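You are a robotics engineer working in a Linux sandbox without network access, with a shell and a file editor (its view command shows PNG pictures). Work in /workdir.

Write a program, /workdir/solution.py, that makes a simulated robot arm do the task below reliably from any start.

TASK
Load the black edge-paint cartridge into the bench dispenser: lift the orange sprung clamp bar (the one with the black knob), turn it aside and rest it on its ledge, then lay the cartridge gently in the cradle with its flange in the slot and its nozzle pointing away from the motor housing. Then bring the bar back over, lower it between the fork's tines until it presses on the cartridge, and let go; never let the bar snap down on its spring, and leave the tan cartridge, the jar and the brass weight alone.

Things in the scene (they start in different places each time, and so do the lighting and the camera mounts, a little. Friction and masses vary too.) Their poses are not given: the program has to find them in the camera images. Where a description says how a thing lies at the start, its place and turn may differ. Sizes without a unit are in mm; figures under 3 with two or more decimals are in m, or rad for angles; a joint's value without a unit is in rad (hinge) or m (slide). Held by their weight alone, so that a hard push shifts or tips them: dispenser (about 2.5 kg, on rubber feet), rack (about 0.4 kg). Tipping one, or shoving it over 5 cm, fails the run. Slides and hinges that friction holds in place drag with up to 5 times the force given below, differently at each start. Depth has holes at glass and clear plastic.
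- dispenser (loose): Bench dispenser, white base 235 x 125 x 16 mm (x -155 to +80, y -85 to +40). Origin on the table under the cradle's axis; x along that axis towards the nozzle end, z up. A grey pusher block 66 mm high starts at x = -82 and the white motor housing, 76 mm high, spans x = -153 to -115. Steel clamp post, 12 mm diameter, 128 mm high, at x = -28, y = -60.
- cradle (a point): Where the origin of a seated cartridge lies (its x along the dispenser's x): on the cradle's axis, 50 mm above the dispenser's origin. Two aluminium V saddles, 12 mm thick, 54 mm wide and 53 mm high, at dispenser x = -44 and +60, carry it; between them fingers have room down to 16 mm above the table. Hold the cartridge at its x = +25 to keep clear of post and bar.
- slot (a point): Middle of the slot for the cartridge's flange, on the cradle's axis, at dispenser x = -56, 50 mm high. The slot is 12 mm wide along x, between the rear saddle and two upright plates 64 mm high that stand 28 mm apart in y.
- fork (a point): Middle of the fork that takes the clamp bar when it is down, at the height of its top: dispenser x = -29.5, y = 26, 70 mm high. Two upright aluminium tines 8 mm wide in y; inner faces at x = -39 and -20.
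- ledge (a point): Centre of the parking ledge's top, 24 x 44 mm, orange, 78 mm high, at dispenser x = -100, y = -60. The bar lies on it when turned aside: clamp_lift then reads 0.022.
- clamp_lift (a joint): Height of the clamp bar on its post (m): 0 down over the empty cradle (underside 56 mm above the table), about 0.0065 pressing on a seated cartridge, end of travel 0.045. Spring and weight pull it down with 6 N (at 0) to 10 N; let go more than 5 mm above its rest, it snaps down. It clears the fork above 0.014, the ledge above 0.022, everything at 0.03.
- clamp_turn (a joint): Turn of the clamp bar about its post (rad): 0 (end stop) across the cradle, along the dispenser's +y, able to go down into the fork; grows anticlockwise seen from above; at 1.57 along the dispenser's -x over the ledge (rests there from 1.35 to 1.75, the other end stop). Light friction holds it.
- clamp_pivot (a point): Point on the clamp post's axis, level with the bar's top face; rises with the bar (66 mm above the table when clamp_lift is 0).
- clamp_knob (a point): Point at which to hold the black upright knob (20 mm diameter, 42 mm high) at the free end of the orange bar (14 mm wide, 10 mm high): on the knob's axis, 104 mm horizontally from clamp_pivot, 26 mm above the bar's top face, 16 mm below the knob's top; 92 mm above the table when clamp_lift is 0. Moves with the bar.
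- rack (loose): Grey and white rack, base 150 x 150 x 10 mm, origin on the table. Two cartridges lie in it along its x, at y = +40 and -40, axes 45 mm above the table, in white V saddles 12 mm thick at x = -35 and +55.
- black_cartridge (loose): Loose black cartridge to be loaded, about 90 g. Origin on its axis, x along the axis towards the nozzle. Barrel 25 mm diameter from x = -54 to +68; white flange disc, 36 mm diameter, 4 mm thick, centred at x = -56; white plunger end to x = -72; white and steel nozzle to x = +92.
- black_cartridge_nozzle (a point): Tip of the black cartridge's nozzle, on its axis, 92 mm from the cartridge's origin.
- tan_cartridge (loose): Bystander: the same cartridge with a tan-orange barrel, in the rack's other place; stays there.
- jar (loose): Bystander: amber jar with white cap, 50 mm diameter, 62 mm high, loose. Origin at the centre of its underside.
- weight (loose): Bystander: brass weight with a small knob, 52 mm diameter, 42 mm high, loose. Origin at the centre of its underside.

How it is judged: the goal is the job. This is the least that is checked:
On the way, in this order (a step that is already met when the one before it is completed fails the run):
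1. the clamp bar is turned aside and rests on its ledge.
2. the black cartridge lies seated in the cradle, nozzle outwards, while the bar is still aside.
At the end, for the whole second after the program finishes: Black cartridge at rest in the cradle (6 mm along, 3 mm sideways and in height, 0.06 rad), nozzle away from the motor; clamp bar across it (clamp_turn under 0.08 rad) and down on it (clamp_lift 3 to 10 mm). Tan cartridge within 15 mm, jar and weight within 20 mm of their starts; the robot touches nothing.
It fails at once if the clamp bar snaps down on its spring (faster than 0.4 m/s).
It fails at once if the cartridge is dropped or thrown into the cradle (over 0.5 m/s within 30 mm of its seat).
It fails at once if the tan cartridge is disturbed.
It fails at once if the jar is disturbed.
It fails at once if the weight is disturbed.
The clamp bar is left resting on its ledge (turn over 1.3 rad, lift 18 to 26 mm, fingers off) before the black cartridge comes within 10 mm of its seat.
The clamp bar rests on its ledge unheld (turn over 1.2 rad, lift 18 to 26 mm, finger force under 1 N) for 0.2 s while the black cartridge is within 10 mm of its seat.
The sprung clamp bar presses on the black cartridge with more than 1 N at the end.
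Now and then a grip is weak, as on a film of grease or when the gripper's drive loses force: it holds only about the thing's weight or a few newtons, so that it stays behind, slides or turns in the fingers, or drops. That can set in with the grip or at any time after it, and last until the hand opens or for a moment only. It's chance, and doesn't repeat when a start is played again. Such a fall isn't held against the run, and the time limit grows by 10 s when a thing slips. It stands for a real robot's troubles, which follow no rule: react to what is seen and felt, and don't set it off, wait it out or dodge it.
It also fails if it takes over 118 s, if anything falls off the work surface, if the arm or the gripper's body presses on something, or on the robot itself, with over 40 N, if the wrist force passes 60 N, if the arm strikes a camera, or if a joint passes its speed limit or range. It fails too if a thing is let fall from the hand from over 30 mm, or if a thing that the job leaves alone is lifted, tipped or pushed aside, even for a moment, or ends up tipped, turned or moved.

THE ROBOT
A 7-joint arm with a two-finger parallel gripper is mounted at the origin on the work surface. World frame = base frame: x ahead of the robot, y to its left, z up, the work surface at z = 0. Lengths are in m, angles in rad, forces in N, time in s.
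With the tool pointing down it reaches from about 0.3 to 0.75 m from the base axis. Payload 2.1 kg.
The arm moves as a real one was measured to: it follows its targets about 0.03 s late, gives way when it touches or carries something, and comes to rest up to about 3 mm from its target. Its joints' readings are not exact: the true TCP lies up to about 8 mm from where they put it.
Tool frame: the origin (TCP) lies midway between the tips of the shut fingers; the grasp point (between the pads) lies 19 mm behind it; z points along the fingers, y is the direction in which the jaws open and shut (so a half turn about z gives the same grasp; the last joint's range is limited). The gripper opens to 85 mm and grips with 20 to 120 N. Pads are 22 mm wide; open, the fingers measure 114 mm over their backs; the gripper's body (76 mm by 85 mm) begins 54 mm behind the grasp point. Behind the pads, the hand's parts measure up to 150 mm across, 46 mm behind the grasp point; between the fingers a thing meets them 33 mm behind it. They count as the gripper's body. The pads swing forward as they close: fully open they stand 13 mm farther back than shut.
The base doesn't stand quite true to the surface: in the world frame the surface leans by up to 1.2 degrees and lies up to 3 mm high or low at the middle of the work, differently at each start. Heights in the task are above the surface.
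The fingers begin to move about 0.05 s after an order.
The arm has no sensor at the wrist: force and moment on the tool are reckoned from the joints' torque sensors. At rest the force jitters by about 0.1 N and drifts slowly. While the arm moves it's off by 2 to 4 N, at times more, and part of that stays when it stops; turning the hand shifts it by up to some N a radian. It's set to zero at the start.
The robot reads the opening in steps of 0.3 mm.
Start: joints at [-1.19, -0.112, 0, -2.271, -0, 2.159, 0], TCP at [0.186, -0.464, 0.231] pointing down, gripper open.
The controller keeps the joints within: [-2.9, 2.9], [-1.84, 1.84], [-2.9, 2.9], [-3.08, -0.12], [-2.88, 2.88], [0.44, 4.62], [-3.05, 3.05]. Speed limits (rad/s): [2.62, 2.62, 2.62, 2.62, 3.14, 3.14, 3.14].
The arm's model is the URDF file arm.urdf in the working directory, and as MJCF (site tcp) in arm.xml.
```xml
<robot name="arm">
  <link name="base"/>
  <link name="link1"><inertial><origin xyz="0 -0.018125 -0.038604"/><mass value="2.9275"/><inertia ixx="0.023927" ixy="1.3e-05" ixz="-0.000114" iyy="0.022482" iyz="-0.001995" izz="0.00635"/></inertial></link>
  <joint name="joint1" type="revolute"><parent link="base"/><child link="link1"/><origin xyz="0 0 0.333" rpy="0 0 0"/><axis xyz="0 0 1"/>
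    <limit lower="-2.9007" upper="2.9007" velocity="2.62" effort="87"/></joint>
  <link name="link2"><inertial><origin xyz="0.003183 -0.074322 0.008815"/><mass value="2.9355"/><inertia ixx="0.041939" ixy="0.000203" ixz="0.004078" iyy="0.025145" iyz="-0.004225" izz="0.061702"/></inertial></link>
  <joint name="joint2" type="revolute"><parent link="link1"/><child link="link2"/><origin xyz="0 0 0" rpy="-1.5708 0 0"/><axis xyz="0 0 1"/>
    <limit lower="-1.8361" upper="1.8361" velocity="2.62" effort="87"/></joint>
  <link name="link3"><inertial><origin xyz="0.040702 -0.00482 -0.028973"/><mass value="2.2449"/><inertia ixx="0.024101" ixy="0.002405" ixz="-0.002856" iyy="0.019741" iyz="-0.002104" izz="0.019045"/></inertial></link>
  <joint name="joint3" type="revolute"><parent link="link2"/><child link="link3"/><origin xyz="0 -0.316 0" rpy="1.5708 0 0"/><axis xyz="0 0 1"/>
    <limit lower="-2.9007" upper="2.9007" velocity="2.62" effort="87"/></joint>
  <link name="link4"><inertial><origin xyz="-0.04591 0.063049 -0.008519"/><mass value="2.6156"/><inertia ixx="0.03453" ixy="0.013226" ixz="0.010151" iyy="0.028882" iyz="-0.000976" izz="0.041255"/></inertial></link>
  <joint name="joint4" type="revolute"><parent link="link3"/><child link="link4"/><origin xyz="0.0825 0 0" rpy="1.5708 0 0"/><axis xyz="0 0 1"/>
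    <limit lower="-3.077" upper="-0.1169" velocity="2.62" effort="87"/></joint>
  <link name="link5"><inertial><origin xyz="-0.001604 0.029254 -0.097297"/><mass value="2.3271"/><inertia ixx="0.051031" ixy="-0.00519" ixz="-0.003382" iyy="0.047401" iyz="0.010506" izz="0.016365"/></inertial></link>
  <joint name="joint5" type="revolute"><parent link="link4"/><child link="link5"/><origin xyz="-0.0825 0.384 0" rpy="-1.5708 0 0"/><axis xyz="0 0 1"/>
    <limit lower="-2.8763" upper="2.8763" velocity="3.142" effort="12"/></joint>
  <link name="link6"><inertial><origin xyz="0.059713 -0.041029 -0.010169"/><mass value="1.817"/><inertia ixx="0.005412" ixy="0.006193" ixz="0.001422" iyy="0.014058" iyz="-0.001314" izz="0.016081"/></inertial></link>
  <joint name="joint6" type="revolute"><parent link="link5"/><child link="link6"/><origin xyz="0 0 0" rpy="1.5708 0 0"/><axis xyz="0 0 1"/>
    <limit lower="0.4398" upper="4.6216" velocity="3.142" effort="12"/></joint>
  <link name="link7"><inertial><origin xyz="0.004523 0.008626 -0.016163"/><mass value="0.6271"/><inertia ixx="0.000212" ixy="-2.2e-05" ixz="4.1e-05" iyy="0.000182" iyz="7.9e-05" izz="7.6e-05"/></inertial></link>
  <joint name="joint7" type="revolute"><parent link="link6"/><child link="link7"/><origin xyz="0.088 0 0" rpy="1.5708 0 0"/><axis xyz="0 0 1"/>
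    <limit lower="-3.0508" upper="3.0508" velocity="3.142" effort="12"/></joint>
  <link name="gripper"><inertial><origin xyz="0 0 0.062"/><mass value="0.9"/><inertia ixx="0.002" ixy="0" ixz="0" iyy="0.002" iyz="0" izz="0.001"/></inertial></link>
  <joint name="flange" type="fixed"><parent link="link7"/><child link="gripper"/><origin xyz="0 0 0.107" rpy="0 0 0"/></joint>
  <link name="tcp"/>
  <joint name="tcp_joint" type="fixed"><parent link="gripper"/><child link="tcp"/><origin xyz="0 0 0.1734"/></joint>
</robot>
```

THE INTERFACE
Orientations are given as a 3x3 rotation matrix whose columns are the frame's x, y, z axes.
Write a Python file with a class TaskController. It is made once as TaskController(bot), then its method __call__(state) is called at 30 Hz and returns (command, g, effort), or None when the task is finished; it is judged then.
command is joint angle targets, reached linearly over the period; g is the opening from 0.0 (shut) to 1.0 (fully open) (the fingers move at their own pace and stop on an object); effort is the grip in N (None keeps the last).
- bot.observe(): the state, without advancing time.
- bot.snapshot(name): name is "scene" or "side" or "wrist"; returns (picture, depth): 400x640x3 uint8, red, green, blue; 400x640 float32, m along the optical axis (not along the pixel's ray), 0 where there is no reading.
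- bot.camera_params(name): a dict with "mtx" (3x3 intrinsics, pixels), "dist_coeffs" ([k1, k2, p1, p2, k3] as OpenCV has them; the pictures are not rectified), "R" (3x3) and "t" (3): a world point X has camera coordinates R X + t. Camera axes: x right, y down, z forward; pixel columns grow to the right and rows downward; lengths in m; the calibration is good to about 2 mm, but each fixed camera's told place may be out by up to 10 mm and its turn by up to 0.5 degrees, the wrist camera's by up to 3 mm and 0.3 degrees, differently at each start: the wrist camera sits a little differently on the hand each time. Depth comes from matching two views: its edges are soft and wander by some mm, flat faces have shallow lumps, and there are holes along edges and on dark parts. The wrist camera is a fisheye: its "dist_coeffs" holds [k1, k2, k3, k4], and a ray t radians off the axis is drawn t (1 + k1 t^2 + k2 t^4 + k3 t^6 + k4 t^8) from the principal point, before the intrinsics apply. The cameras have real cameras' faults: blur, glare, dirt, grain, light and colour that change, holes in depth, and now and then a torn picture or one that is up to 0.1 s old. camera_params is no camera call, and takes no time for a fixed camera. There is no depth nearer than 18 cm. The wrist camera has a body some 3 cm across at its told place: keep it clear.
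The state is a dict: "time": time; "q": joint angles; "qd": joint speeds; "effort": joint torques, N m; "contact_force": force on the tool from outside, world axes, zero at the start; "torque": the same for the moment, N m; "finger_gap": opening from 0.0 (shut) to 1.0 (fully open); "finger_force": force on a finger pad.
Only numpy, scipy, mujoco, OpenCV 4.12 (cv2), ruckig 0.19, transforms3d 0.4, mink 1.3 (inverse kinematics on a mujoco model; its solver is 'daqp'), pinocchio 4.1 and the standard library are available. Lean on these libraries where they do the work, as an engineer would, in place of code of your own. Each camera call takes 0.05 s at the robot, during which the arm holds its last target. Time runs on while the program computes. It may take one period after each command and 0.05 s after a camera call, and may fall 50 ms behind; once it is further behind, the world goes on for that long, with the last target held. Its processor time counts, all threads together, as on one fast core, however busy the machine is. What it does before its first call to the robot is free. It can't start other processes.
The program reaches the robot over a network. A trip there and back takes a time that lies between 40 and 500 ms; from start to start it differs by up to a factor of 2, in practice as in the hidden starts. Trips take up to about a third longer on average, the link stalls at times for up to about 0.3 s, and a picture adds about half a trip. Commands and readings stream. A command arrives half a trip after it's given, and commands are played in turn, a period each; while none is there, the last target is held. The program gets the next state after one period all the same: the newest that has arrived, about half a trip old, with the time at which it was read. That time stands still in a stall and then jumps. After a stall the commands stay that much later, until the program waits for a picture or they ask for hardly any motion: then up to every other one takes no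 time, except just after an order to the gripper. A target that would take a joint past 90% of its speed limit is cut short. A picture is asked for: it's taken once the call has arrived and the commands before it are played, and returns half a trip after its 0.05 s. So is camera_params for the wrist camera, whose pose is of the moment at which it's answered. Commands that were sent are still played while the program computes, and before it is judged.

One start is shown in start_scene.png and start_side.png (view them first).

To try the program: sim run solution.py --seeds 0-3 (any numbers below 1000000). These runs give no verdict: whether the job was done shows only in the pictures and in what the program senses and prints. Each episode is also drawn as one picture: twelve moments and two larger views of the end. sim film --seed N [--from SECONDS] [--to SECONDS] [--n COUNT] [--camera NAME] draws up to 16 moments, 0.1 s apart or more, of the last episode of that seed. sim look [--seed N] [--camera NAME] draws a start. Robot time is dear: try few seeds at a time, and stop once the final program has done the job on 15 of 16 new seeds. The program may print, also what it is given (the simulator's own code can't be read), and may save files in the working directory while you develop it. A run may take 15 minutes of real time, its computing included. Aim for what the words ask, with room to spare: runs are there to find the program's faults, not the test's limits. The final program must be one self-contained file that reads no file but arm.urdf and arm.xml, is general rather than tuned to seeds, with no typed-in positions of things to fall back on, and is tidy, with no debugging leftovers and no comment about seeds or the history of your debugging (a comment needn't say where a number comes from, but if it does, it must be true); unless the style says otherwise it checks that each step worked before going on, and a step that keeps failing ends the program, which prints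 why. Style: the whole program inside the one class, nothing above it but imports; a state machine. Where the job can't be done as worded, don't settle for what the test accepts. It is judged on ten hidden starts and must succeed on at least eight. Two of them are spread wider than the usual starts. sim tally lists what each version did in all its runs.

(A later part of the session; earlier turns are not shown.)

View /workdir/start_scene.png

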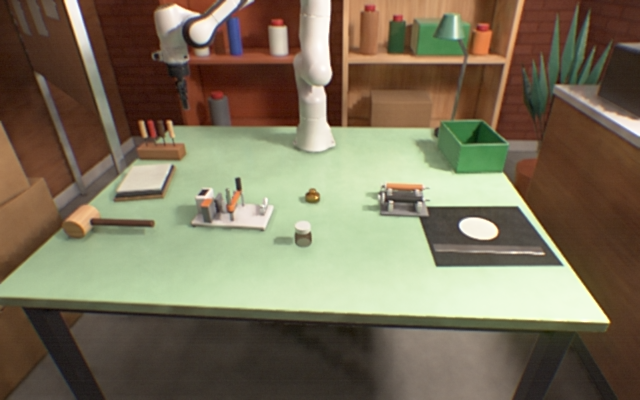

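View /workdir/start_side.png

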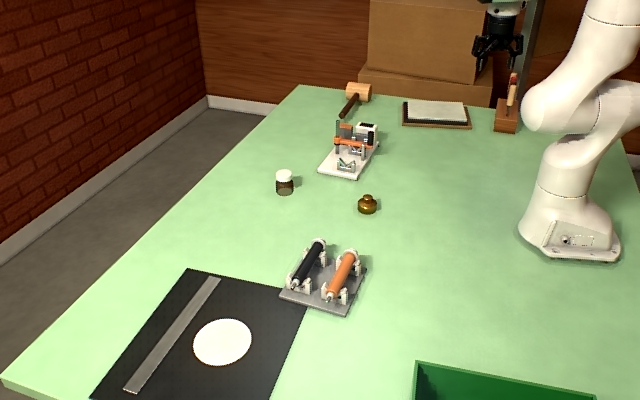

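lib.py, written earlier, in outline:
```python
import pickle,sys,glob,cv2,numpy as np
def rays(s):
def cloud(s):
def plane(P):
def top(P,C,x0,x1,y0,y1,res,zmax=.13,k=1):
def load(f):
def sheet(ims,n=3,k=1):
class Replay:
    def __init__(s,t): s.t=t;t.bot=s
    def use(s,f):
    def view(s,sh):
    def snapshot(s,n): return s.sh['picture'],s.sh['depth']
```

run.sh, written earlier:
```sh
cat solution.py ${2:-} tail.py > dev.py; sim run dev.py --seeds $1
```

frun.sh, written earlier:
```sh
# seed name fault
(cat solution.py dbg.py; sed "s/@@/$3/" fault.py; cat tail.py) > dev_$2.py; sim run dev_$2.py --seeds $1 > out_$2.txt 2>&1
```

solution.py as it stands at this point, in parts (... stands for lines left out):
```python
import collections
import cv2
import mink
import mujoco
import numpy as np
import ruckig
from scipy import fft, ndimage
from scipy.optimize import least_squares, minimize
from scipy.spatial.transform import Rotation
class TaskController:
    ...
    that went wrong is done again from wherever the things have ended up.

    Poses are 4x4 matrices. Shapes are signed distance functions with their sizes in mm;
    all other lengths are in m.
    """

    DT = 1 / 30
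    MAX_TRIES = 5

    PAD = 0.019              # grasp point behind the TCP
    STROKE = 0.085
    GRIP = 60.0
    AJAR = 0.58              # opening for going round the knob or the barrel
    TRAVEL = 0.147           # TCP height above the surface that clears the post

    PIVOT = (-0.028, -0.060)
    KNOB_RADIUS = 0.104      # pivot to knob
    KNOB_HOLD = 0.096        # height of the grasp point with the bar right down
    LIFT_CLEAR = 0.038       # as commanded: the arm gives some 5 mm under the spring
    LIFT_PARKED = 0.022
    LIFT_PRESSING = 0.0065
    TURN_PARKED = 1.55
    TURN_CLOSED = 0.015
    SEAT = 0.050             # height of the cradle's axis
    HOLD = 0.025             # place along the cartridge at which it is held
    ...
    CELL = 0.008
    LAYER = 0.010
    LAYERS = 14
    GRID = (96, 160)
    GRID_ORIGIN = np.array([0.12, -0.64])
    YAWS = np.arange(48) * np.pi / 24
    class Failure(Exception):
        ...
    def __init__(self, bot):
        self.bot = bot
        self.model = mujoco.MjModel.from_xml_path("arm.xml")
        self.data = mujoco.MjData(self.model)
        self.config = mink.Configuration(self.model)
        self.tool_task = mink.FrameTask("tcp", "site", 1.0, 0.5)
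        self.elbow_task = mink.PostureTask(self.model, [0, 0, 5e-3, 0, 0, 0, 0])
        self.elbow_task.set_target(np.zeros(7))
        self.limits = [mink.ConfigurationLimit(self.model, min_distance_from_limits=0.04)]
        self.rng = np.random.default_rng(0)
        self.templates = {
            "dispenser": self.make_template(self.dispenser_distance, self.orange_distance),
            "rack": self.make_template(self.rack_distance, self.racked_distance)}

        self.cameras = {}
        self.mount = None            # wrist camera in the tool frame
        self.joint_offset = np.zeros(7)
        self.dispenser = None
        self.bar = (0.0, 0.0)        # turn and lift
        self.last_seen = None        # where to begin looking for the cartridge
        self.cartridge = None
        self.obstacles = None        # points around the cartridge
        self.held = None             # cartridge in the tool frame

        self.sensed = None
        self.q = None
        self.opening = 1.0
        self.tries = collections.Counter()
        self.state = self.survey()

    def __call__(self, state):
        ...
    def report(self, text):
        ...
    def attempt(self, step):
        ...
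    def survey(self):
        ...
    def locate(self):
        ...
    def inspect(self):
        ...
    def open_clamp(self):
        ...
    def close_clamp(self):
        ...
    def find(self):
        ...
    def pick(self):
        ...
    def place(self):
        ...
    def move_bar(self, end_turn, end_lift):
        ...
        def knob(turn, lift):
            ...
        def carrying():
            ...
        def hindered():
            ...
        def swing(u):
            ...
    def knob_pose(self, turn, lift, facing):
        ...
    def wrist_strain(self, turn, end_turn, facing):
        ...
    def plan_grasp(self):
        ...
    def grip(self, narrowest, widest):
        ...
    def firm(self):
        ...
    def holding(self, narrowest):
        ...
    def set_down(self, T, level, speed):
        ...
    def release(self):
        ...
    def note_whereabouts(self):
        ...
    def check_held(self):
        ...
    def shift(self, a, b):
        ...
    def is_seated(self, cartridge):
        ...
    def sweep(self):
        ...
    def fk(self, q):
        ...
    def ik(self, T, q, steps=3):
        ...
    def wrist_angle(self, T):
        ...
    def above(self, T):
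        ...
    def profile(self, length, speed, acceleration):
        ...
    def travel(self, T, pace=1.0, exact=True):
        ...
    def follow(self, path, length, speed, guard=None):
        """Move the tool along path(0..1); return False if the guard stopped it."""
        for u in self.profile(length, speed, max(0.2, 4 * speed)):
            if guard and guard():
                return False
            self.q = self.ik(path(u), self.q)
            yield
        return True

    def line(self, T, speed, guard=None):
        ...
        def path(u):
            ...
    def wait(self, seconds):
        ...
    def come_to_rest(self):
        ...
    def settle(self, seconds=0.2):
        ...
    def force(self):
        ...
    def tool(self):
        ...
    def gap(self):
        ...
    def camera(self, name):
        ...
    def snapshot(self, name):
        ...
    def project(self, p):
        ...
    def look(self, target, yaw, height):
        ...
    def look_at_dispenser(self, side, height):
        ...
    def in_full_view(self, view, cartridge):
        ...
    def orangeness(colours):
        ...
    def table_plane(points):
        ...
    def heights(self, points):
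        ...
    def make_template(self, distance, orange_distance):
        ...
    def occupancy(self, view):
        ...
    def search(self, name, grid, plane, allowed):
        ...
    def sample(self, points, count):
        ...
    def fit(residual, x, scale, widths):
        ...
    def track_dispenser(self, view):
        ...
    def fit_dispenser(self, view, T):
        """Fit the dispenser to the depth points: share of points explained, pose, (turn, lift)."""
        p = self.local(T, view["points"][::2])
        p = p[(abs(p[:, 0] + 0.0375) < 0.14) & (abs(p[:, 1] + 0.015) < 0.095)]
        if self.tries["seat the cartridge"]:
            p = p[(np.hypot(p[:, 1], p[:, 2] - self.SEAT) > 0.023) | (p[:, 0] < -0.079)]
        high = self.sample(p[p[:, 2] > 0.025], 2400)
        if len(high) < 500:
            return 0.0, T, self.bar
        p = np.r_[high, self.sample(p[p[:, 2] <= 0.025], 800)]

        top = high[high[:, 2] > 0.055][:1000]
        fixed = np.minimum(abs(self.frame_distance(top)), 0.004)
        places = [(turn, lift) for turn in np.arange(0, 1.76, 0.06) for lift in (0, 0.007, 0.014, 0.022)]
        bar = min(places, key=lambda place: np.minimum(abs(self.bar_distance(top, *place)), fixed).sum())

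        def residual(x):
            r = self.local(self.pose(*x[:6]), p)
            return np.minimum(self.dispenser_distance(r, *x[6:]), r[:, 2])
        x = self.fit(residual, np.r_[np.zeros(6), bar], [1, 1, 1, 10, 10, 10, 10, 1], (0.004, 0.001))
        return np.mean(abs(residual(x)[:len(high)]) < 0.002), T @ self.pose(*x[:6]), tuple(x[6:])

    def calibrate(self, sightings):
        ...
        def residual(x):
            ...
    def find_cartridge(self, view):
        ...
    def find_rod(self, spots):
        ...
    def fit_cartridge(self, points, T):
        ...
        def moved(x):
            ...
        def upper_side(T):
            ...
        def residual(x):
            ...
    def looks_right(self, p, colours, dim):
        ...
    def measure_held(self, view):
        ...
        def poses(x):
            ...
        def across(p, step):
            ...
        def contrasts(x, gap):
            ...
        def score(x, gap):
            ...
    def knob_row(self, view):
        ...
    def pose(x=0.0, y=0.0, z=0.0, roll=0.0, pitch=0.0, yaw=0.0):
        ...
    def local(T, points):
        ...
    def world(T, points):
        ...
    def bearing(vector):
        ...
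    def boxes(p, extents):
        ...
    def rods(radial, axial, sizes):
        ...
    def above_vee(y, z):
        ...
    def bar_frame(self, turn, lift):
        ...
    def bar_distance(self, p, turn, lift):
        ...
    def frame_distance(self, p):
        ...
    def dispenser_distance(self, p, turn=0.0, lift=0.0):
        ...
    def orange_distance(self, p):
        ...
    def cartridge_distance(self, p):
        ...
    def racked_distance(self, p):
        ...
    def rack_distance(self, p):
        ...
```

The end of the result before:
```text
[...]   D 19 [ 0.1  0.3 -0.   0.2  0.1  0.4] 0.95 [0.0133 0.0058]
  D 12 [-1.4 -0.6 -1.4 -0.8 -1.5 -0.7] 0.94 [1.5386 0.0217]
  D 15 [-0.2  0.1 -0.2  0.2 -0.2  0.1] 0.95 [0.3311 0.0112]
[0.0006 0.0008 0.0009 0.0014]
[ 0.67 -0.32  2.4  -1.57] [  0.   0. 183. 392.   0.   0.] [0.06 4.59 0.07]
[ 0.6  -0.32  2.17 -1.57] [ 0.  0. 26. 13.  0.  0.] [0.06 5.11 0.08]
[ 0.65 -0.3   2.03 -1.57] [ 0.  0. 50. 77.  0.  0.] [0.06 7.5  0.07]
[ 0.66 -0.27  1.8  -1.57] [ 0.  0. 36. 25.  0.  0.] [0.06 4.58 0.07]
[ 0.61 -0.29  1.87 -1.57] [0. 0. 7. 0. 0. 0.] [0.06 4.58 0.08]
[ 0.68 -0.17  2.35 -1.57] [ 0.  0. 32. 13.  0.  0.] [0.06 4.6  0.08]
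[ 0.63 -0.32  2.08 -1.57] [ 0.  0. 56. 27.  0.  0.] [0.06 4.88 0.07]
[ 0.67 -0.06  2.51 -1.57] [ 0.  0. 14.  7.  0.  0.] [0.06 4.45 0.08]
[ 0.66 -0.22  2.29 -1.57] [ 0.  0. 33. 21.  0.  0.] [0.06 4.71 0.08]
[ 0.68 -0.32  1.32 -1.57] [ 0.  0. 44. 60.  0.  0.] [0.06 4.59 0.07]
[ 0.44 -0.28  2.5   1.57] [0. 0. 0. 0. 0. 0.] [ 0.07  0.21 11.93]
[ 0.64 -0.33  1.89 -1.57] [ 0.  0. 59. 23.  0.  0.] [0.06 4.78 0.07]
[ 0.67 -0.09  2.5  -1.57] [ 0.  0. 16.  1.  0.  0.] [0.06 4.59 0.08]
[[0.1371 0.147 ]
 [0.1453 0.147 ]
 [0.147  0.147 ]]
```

```bash
cd /workdir; python - <<'E'
s=open('solution.py').read()
def rep(a,b):
    global s
    assert s.count(a)==1,a
    s=s.replace(a,b)
rep('> 0.023) | (p[:, 0] < -0.079)]','> 0.021) | (p[:, 0] < -0.079)]')
rep('''            self.q = self.ik(path(u), self.q)
            yield
''','''            goal = self.ik(path(u), self.q)
            steps = 1 + int(abs(goal - self.q).max() / (self.JOINT_SPEED * self.DT))
            for self.q in np.linspace(self.q, goal, steps + 1)[1:]:
                yield
''')
rep('''    MAX_TRIES = 5
''','''    MAX_TRIES = 5
    JOINT_SPEED = 1.5        # cap while the tool follows a path
''')
rep('''        self.data = mujoco.MjData''','''        self.model.jnt_range[3, 1] = -0.5    # keep the elbow short of straight
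        self.data = mujoco.MjData''')
rep('"site", 1.0, 0.5)','"site", 1.0, 0.5, lm_damping=1.0)')
open('solution.py','w').write(s)
E
python t7.py
bash frun.sh 14 a "('place',0.5,.5,24.82)" & bash frun.sh 15 b "('place',0.5,99,24.88)" & bash frun.sh 16 c "('place',2.6,.4,30)" & bash frun.sh 17 d "('pick',0.95,99,25.0)" & wait; cat out_[a-d].txt
```

```text
[0.0006 0.0008 0.0009 0.0014]
[ 0.67 -0.32  2.4  -1.57] [ 0.  0. 64. 71.  0.  0.] [0.06 0.55 0.07]
[ 0.6  -0.32  2.17 -1.57] [ 0.  0. 17. 19.  0.  0.] [0.06 0.57 0.08]
[ 0.65 -0.3   2.03 -1.57] [ 0.  0. 39. 44.  0.  0.] [0.06 0.5  0.07]
[ 0.66 -0.27  1.8  -1.57] [ 0.  0. 27. 30.  0.  0.] [0.06 0.56 0.07]
[ 0.61 -0.29  1.87 -1.57] [0. 0. 5. 6. 0. 0.] [0.06 0.49 0.08]
[ 0.68 -0.17  2.35 -1.57] [ 0.  0. 27. 30.  0.  0.] [0.06 0.49 0.08]
[ 0.63 -0.32  2.08 -1.57] [ 0.  0. 38. 43.  0.  0.] [0.06 0.49 0.07]
[ 0.67 -0.06  2.51 -1.57] [0. 0. 7. 8. 0. 0.] [0.06 0.49 0.08]
[ 0.66 -0.22  2.29 -1.57] [ 0.  0. 24. 28.  0.  0.] [0.06 0.55 0.08]
[ 0.68 -0.32  1.32 -1.57] [ 0.  0. 28. 32.  0.  0.] [0.06 0.54 0.07]
[ 0.44 -0.28  2.5   1.57] [0. 0. 0. 0. 0. 0.] [0.07 0.21 0.51]
[ 0.64 -0.33  1.89 -1.57] [ 0.  0. 39. 44.  0.  0.] [0.06 0.53 0.07]
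[ 0.67 -0.09  2.5  -1.57] [ 0.  0. 12. 13.  0.  0.] [0.06 0.56 0.08]
[[0.1397 0.1458]
 [0.1441 0.147 ]
 [0.147  0.147 ]]
seed 14: ran (57.1 s, 1.52 s of it while the program computed)
  peaks (forces smoothed over 0.04 s; joint_speed as a share of its limit): {'wrist_N': 10.5, 'joint_speed': 0.64}
  printed:
    data/r_1799215558_23428.pkl
       3.3 s  disp [ 0.482 -0.047  0.005] yaw 1.77 rack [0.62 0.35 0.04]
      10.7 s  row 251 F [-0.7 -1.2  1.7] gap 18.4 ff 59
      12.4 s  row 251 F [  5.    0.4 -10.7] gap 18.4 ff 59
      16.9 s  down True over 3.3 cmd -2.0 err [-0.9 -0.4 -0. ]
      19.8 s  bar at 1.542 rad, 21.7 mm; cartridge not seated
      22.2 s  cart [ 354.5 -171.1   45.1] ax [ 0.998 -0.064  0.006] n 5330 dark 0.37 or 0.06
      27.3 s  held [-1.6  0.1 -0.9 -1.7  0.1 -2.7] gap 23.1 ff 59
      29.4 s  fault over
      30.4 s  held [ 35.6  -0.2 -50.5  30.1  -0.2 -26.7] gap 23.4 ff 59
      30.4 s  the cartridge has moved 62 mm in the hand
      32.2 s  held [  0.6  -0.  -16.6  -4.3  -0.    5.9] gap 23.4 ff 59
      32.2 s  the cartridge has moved 17 mm in the hand
      32.8 s  held [0.  0.1 0.1 0.  0.1 0. ] gap 23.4 ff 59
      34.5 s  held [ -8.3   0.3 -12.4  -8.7   0.3  -5.7] gap 23.4 ff 59
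      34.5 s  the cartridge has moved 15 mm in the hand
      35.1 s  held [-0.3  0.  -1.3 -0.6  0.   4.4] gap 23.4 ff 59
      36.3 s  held [0.9 0.  0.3 0.9 0.  0.7] gap 23.4 ff 59
      38.9 s  down True over 1.4 cmd -2.0 err [-1.7 -0.  -1.9]
      42.6 s  cart [ 1.8  0.  50.2] ax [ 1.    -0.003  0.006] n 5056 dark 0.36 or 0.06
      42.6 s  bar at 1.543 rad, 21.7 mm; cartridge seated
      45.8 s  row 252 F [ 0.9  1.8 -1.3] gap 18.4 ff 59
      47.0 s  row 251 F [  1.9   1.2 -10.8] gap 18.4 ff 59
      52.1 s  down True over 3.9 cmd -2.0 err [-0.1  0.2 -1.3]
      55.5 s  cart [ 1.9 -0.4 50.1] ax [ 1.    -0.004  0.007] n 3836 dark 0.36 or 0.06
      55.5 s  bar at -0.004 rad, 6.2 mm; cartridge seated
      55.5 s  done
seed 14 drawn, picture: /workdir/pics/film_20_14.png
1 run
seed 15: ran (76.62 s, 1.95 s of it while the program computed)
  peaks (forces smoothed over 0.04 s; joint_speed as a share of its limit): {'wrist_N': 10.51, 'joint_speed': 0.64}
  printed:
    data/r_1799215558_23424.pkl
       3.2 s  disp [ 0.448 -0.143  0.001] yaw 1.12 rack [0.62 0.16 0.04]
      11.2 s  row 248 F [-1.9  0.5  0.7] gap 18.0 ff 59
      12.9 s  row 248 F [ 1.1 -2.5 -7.6] gap 18.0 ff 59
      17.3 s  down True over 6.5 cmd -1.8 err [-1.2 -0.2  0.3]
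      20.4 s  bar at 1.537 rad, 21.5 mm; cartridge not seated
      22.5 s  cart [325.3   9.   44.4] ax [0.959 0.282 0.005] n 5178 dark 0.30 or -0.02
      27.9 s  held [-0.9 -0.2 -2.6 -0.9 -0.2 -3.8] gap 23.1 ff 59
      31.0 s  held None gap 25.0 ff 0
      32.6 s  held None gap 25.0 ff 0
      37.6 s  down False over -1.1 cmd -8.0 err [-1.4 -0.7 -8. ]
      37.6 s  fault over
      40.8 s  no cart
      41.3 s  no cart
      41.3 s  bar at 1.538 rad, 21.7 mm; cartridge not seated
      43.3 s  cart [222.1 -23.3  26. ] ax [0.941 0.304 0.152] n 2661 dark 0.43 or -0.02
      45.2 s  cart [222.6 -21.5  25.8] ax [0.942 0.297 0.155] n 4536 dark 0.26 or -0.06
      46.0 s  cart [222.5 -21.5  25.9] ax [0.943 0.296 0.154] n 4491 dark 0.26 or -0.05
      51.5 s  held [-0.4  0.1 -1.1 -0.4  0.1 -0.7] gap 23.1 ff 59
      54.3 s  held [-0.5  0.1 -0.6 -0.5  0.1 -0.3] gap 23.1 ff 59
      55.9 s  held [-0.   0.1 -1.  -0.   0.1 -0.7] gap 23.1 ff 59
      58.5 s  down True over 5.7 cmd -2.0 err [-0.8 -0.9 -0.7]
      61.7 s  cart [ 1.7 -0.4 49.8] ax [ 1.    -0.002  0.002] n 5163 dark 0.40 or -0.03
      61.7 s  bar at 1.537 rad, 21.5 mm; cartridge seated
      64.9 s  row 250 F [-2.5 -2.1  1.2] gap 18.4 ff 59
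      66.3 s  row 249 F [-1.1 -3.1 -7.9] gap 18.4 ff 59
      71.4 s  down True over 2.6 cmd -2.0 err [-0.6 -0.7 -2.1]
      75.0 s  cart [ 0.7 -0.5 49.7] ax [ 1.    -0.006  0.004] n 4207 dark 0.44 or -0.02
      75.0 s  bar at 0.005 rad, 6.0 mm; cartridge seated
      75.0 s  done
seed 15 drawn, picture: /workdir/pics/film_19_15.png
1 run
seed 16: ran (54.01 s, 1.39 s of it while the program computed)
  peaks (forces smoothed over 0.04 s; joint_speed as a share of its limit): {'wrist_N': 10.02, 'joint_speed': 0.63}
  printed:
    data/r_1799215558_23425.pkl
       3.2 s  disp [ 0.655 -0.089  0.012] yaw 1.37 rack [0.58 0.1  0.04]
      10.6 s  row 254 F [ 1.1  0.7 -0.2] gap 18.4 ff 59
      12.3 s  row 254 F [ 4.3  0.5 -9.5] gap 18.0 ff 59
      16.8 s  down True over 6.2 cmd -2.0 err [-1.1 -0.6  0.2]
      19.6 s  bar at 1.539 rad, 21.6 mm; cartridge not seated
      21.7 s  cart [142.6 149.2  44.5] ax [0.883 0.47  0.008] n 5247 dark 0.31 or 0.02
      27.1 s  held [-1.2 -0.6 -0.2 -1.2 -0.6 -0.4] gap 23.1 ff 59
      29.9 s  held [-0.6 -0.6 -0.5 -0.6 -0.6  1.4] gap 23.1 ff 59
      31.5 s  held [-0.1 -0.7  0.1 -0.1 -0.7  1.5] gap 23.1 ff 59
      32.0 s  fault over
      32.8 s  down True over 6.7 cmd 25.4 err [-0.4 -0.1 29.1]
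      32.8 s  the cartridge stopped short of its seat
      34.0 s  held [ -0.4  -0.6 -23.6  -0.4  -0.6 -22.7] gap 0.0 ff 0
      34.0 s  the cartridge has moved 24 mm in the hand
      34.0 s  the cartridge fell from the hand
      37.5 s  cart [-0.1  1.  50. ] ax [ 1.    -0.003  0.004] n 5091 dark 0.35 or 0.03
      39.7 s  cart [ 0.3 -0.4 50.2] ax [ 1.    -0.006  0.001] n 5175 dark 0.36 or 0.03
      39.7 s  bar at 1.545 rad, 21.7 mm; cartridge seated
      42.7 s  row 252 F [ 0.8  5.3 -0.7] gap 18.4 ff 59
      43.9 s  row 252 F [ 2.7  5.2 -9.5] gap 18.4 ff 59
      49.0 s  down True over 3.8 cmd -2.0 err [ 0.4 -0.1 -1.7]
      52.5 s  cart [-0.2 -0.3 50. ] ax [ 1.    -0.001  0.002] n 3946 dark 0.34 or 0.05
      52.5 s  bar at 0.005 rad, 6.3 mm; cartridge seated
      52.5 s  done
seed 16 drawn, picture: /workdir/pics/film_21_16.png
1 run
seed 17: ran (65.38 s, 1.4 s of it while the program computed)
  peaks (forces smoothed over 0.04 s; joint_speed as a share of its limit): {'wrist_N': 9.97, 'joint_speed': 0.67}
  printed:
    data/r_1799215558_23434.pkl
       3.2 s  disp [ 0.575 -0.208  0.007] yaw 1.38 rack [0.61 0.19 0.04]
      10.9 s  row 245 F [-0.8 -1.4  0.1] gap 18.0 ff 59
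      12.7 s  row 244 F [ 1.5 -2.4 -7.3] gap 18.0 ff 59
      17.2 s  down True over 7.1 cmd -2.0 err [-1.3 -0.1  0. ]
      20.2 s  bar at 1.531 rad, 21.6 mm; cartridge not seated
      22.6 s  cart [381.3  80.5  43.5] ax [0.858 0.514 0.007] n 5168 dark 0.27 or 0.16
      28.1 s  held [ -0.1  -0.1 -19.5  -0.1  -0.1 -19.4] gap 25.0 ff 0
      28.1 s  the cartridge slipped as it was raised
      30.7 s  down True over 0.2 cmd -4.0 err [-0.2 -1.2 -3.9]
      30.7 s  fault over
      34.5 s  cart [381.1  81.3  43.3] ax [0.858 0.513 0.007] n 4458 dark 0.23 or 0.19
      40.0 s  held [-0.3 -0.4 -3.  -0.3 -0.4 -1.6] gap 23.1 ff 59
      43.2 s  held [-0.3 -0.7 -0.8 -0.3 -0.7  0.4] gap 23.1 ff 59
      44.8 s  held [-0.1 -0.6 -1.1 -0.1 -0.6 -0.4] gap 23.1 ff 59
      47.6 s  down True over 4.5 cmd -2.0 err [-1.1 -0.7 -1. ]
      50.7 s  cart [ 1. -0. 50.] ax [ 1.    -0.001 -0.   ] n 4716 dark 0.23 or 0.16
      50.7 s  bar at 1.531 rad, 21.6 mm; cartridge seated
      54.0 s  row 246 F [ 1.5 -4.1  0.9] gap 18.4 ff 59
      55.2 s  row 245 F [ 2.6 -4.5 -8.1] gap 18.0 ff 59
      60.3 s  down True over 2.6 cmd -2.0 err [-1.  -0.7 -2.1]
      63.8 s  cart [ 0.6 -0.1 49.9] ax [ 1.    -0.003  0.002] n 3740 dark 0.22 or 0.16
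      63.8 s  bar at 0.009 rad, 5.9 mm; cartridge seated
      63.8 s  done
seed 17 drawn, picture: /workdir/pics/film_22_17.png
1 run
```

```bash
cd /workdir; cat > t8.py <<'E'
from lib import *
from solution import TaskController as T
t=T(None);R=Replay(t)
for f in sorted(glob.glob('data/r_1799215[025]*')):
    S=R.use(f)
    if len(S)<10: continue
    for i,s in enumerate(S[8:13]):
        if s['gap']<.08: continue
        v=R.view(s);t.bar=s['bar'];c=t.find_cartridge(v)
        if c is None: continue
        h=t.heights(v['points']);tab=np.percentile(v['colours'][abs(h)<.004][::5],75,axis=0);p=t.local(c,v['points']);o=[]
        for y in (0,.08,-.08):
            b=(abs(np.hypot(p[:,1]-y,p[:,2])-.0125)<.003)&(abs(p[:,0])<.05)
            if b.sum()>500: m=np.median(v['colours'][b],0)/tab;o+=[m.round(2),round(float(m[0]/m[1]),2)]
        print(tab.round(),*o,end=' | ');break
    for s in S[:2]:
        v=R.view(s);h=t.heights(v['points']);P=v['points'];tab=np.percentile(v['colours'][(abs(h)<.004)&(P[:,0]>.2)][::5],75,axis=0);p=t.local(S[5]['dispenser'],P)
        near=(t.dispenser_distance(p)<.015)&(h>.03);m=v['colours'][near]/tab;print(np.percentile(m[:,0]/m[:,1],[25,50,80,95]).round(2),end=' ')
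    print()
E
python t8.py; sim film --seed 14 --from 28 --to 40 --n 12 --camera side
```

```text
[175. 175. 172.] [0.39 0.37 0.34] 1.06 [0.99 0.77 0.47] 1.3 | [1.09 1.15 1.43 1.62] [1.14 1.21 1.69 2.02] 
[104. 132. 104.] [0.34 0.27 0.32] 1.27 [0.88 0.45 0.38] 1.95 | [1.15 1.18 1.45 1.89] [0.99 1.05 1.43 1.73] 
[140. 156. 118.] [0.32 0.28 0.32] 1.17 [1.   0.56 0.42] 1.79 | [1.14 1.21 1.6  1.83] [1.12 1.17 1.65 1.93] 
[121. 137. 114.] [0.27 0.23 0.26] 1.21 [1.   0.55 0.41] 1.8 | [1.14 1.2  1.52 1.83] [1.25 1.38 2.1  2.36] 
[140. 156. 133.] [0.27 0.22 0.25] 1.21 [1.01 0.56 0.4 ] 1.81 | [1.11 1.16 1.51 1.83] [1.19 1.27 1.91 2.29] 
[ 99. 120.  97.] [0.26 0.21 0.25] 1.26 [0.82 0.42 0.31] 1.96 | [1.12 1.17 1.5  1.75] [1.16 1.21 1.57 1.79] 
[136. 158. 131.] [0.3  0.26 0.29] 1.16 [0.99 0.56 0.4 ] 1.78 | [1.15 1.23 1.69 2.03] [1.   1.06 1.45 1.72] 
[133. 155. 129.] [0.28 0.23 0.26] 1.21 [0.99 0.55 0.38] 1.81 | [1.09 1.16 1.51 1.73] [1.22 1.31 1.9  2.25] 
[112. 144. 126.] [0.29 0.22 0.28] 1.29 [0.95 0.51 0.41] 1.84 | [1.14 1.21 1.62 1.98] [1.16 1.22 1.81 2.15] 
[129. 150. 126.] [0.27 0.23 0.26] 1.2 [0.78 0.42 0.33] 1.85 | [1.17 1.2  1.55 1.87] [1.09 1.16 1.62 1.89] 
[134. 151. 125.] [0.34 0.27 0.32] 1.24 [1.   0.56 0.43] 1.8 | [1.09 1.13 1.4  1.84] [1.   1.03 1.28 1.44] 
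[105. 115.  78.] [0.25 0.19 0.19] 1.29 [0.98 0.5  0.33] 1.94 | [1.02 1.07 1.36 1.6 ] [1.2  1.28 1.96 2.27] 
picture: /workdir/pics/part_0_14.png
/workdir/t8.py:18: RuntimeWarning: divide by zero encountered in divide
  near=(t.dispenser_distance(p)<.015)&(h>.03);m=v['colours'][near]/tab;print(np.percentile(m[:,0]/m[:,1],[25,50,80,95]).round(2),end=' ')
```

View /workdir/pics/part_0_14.png

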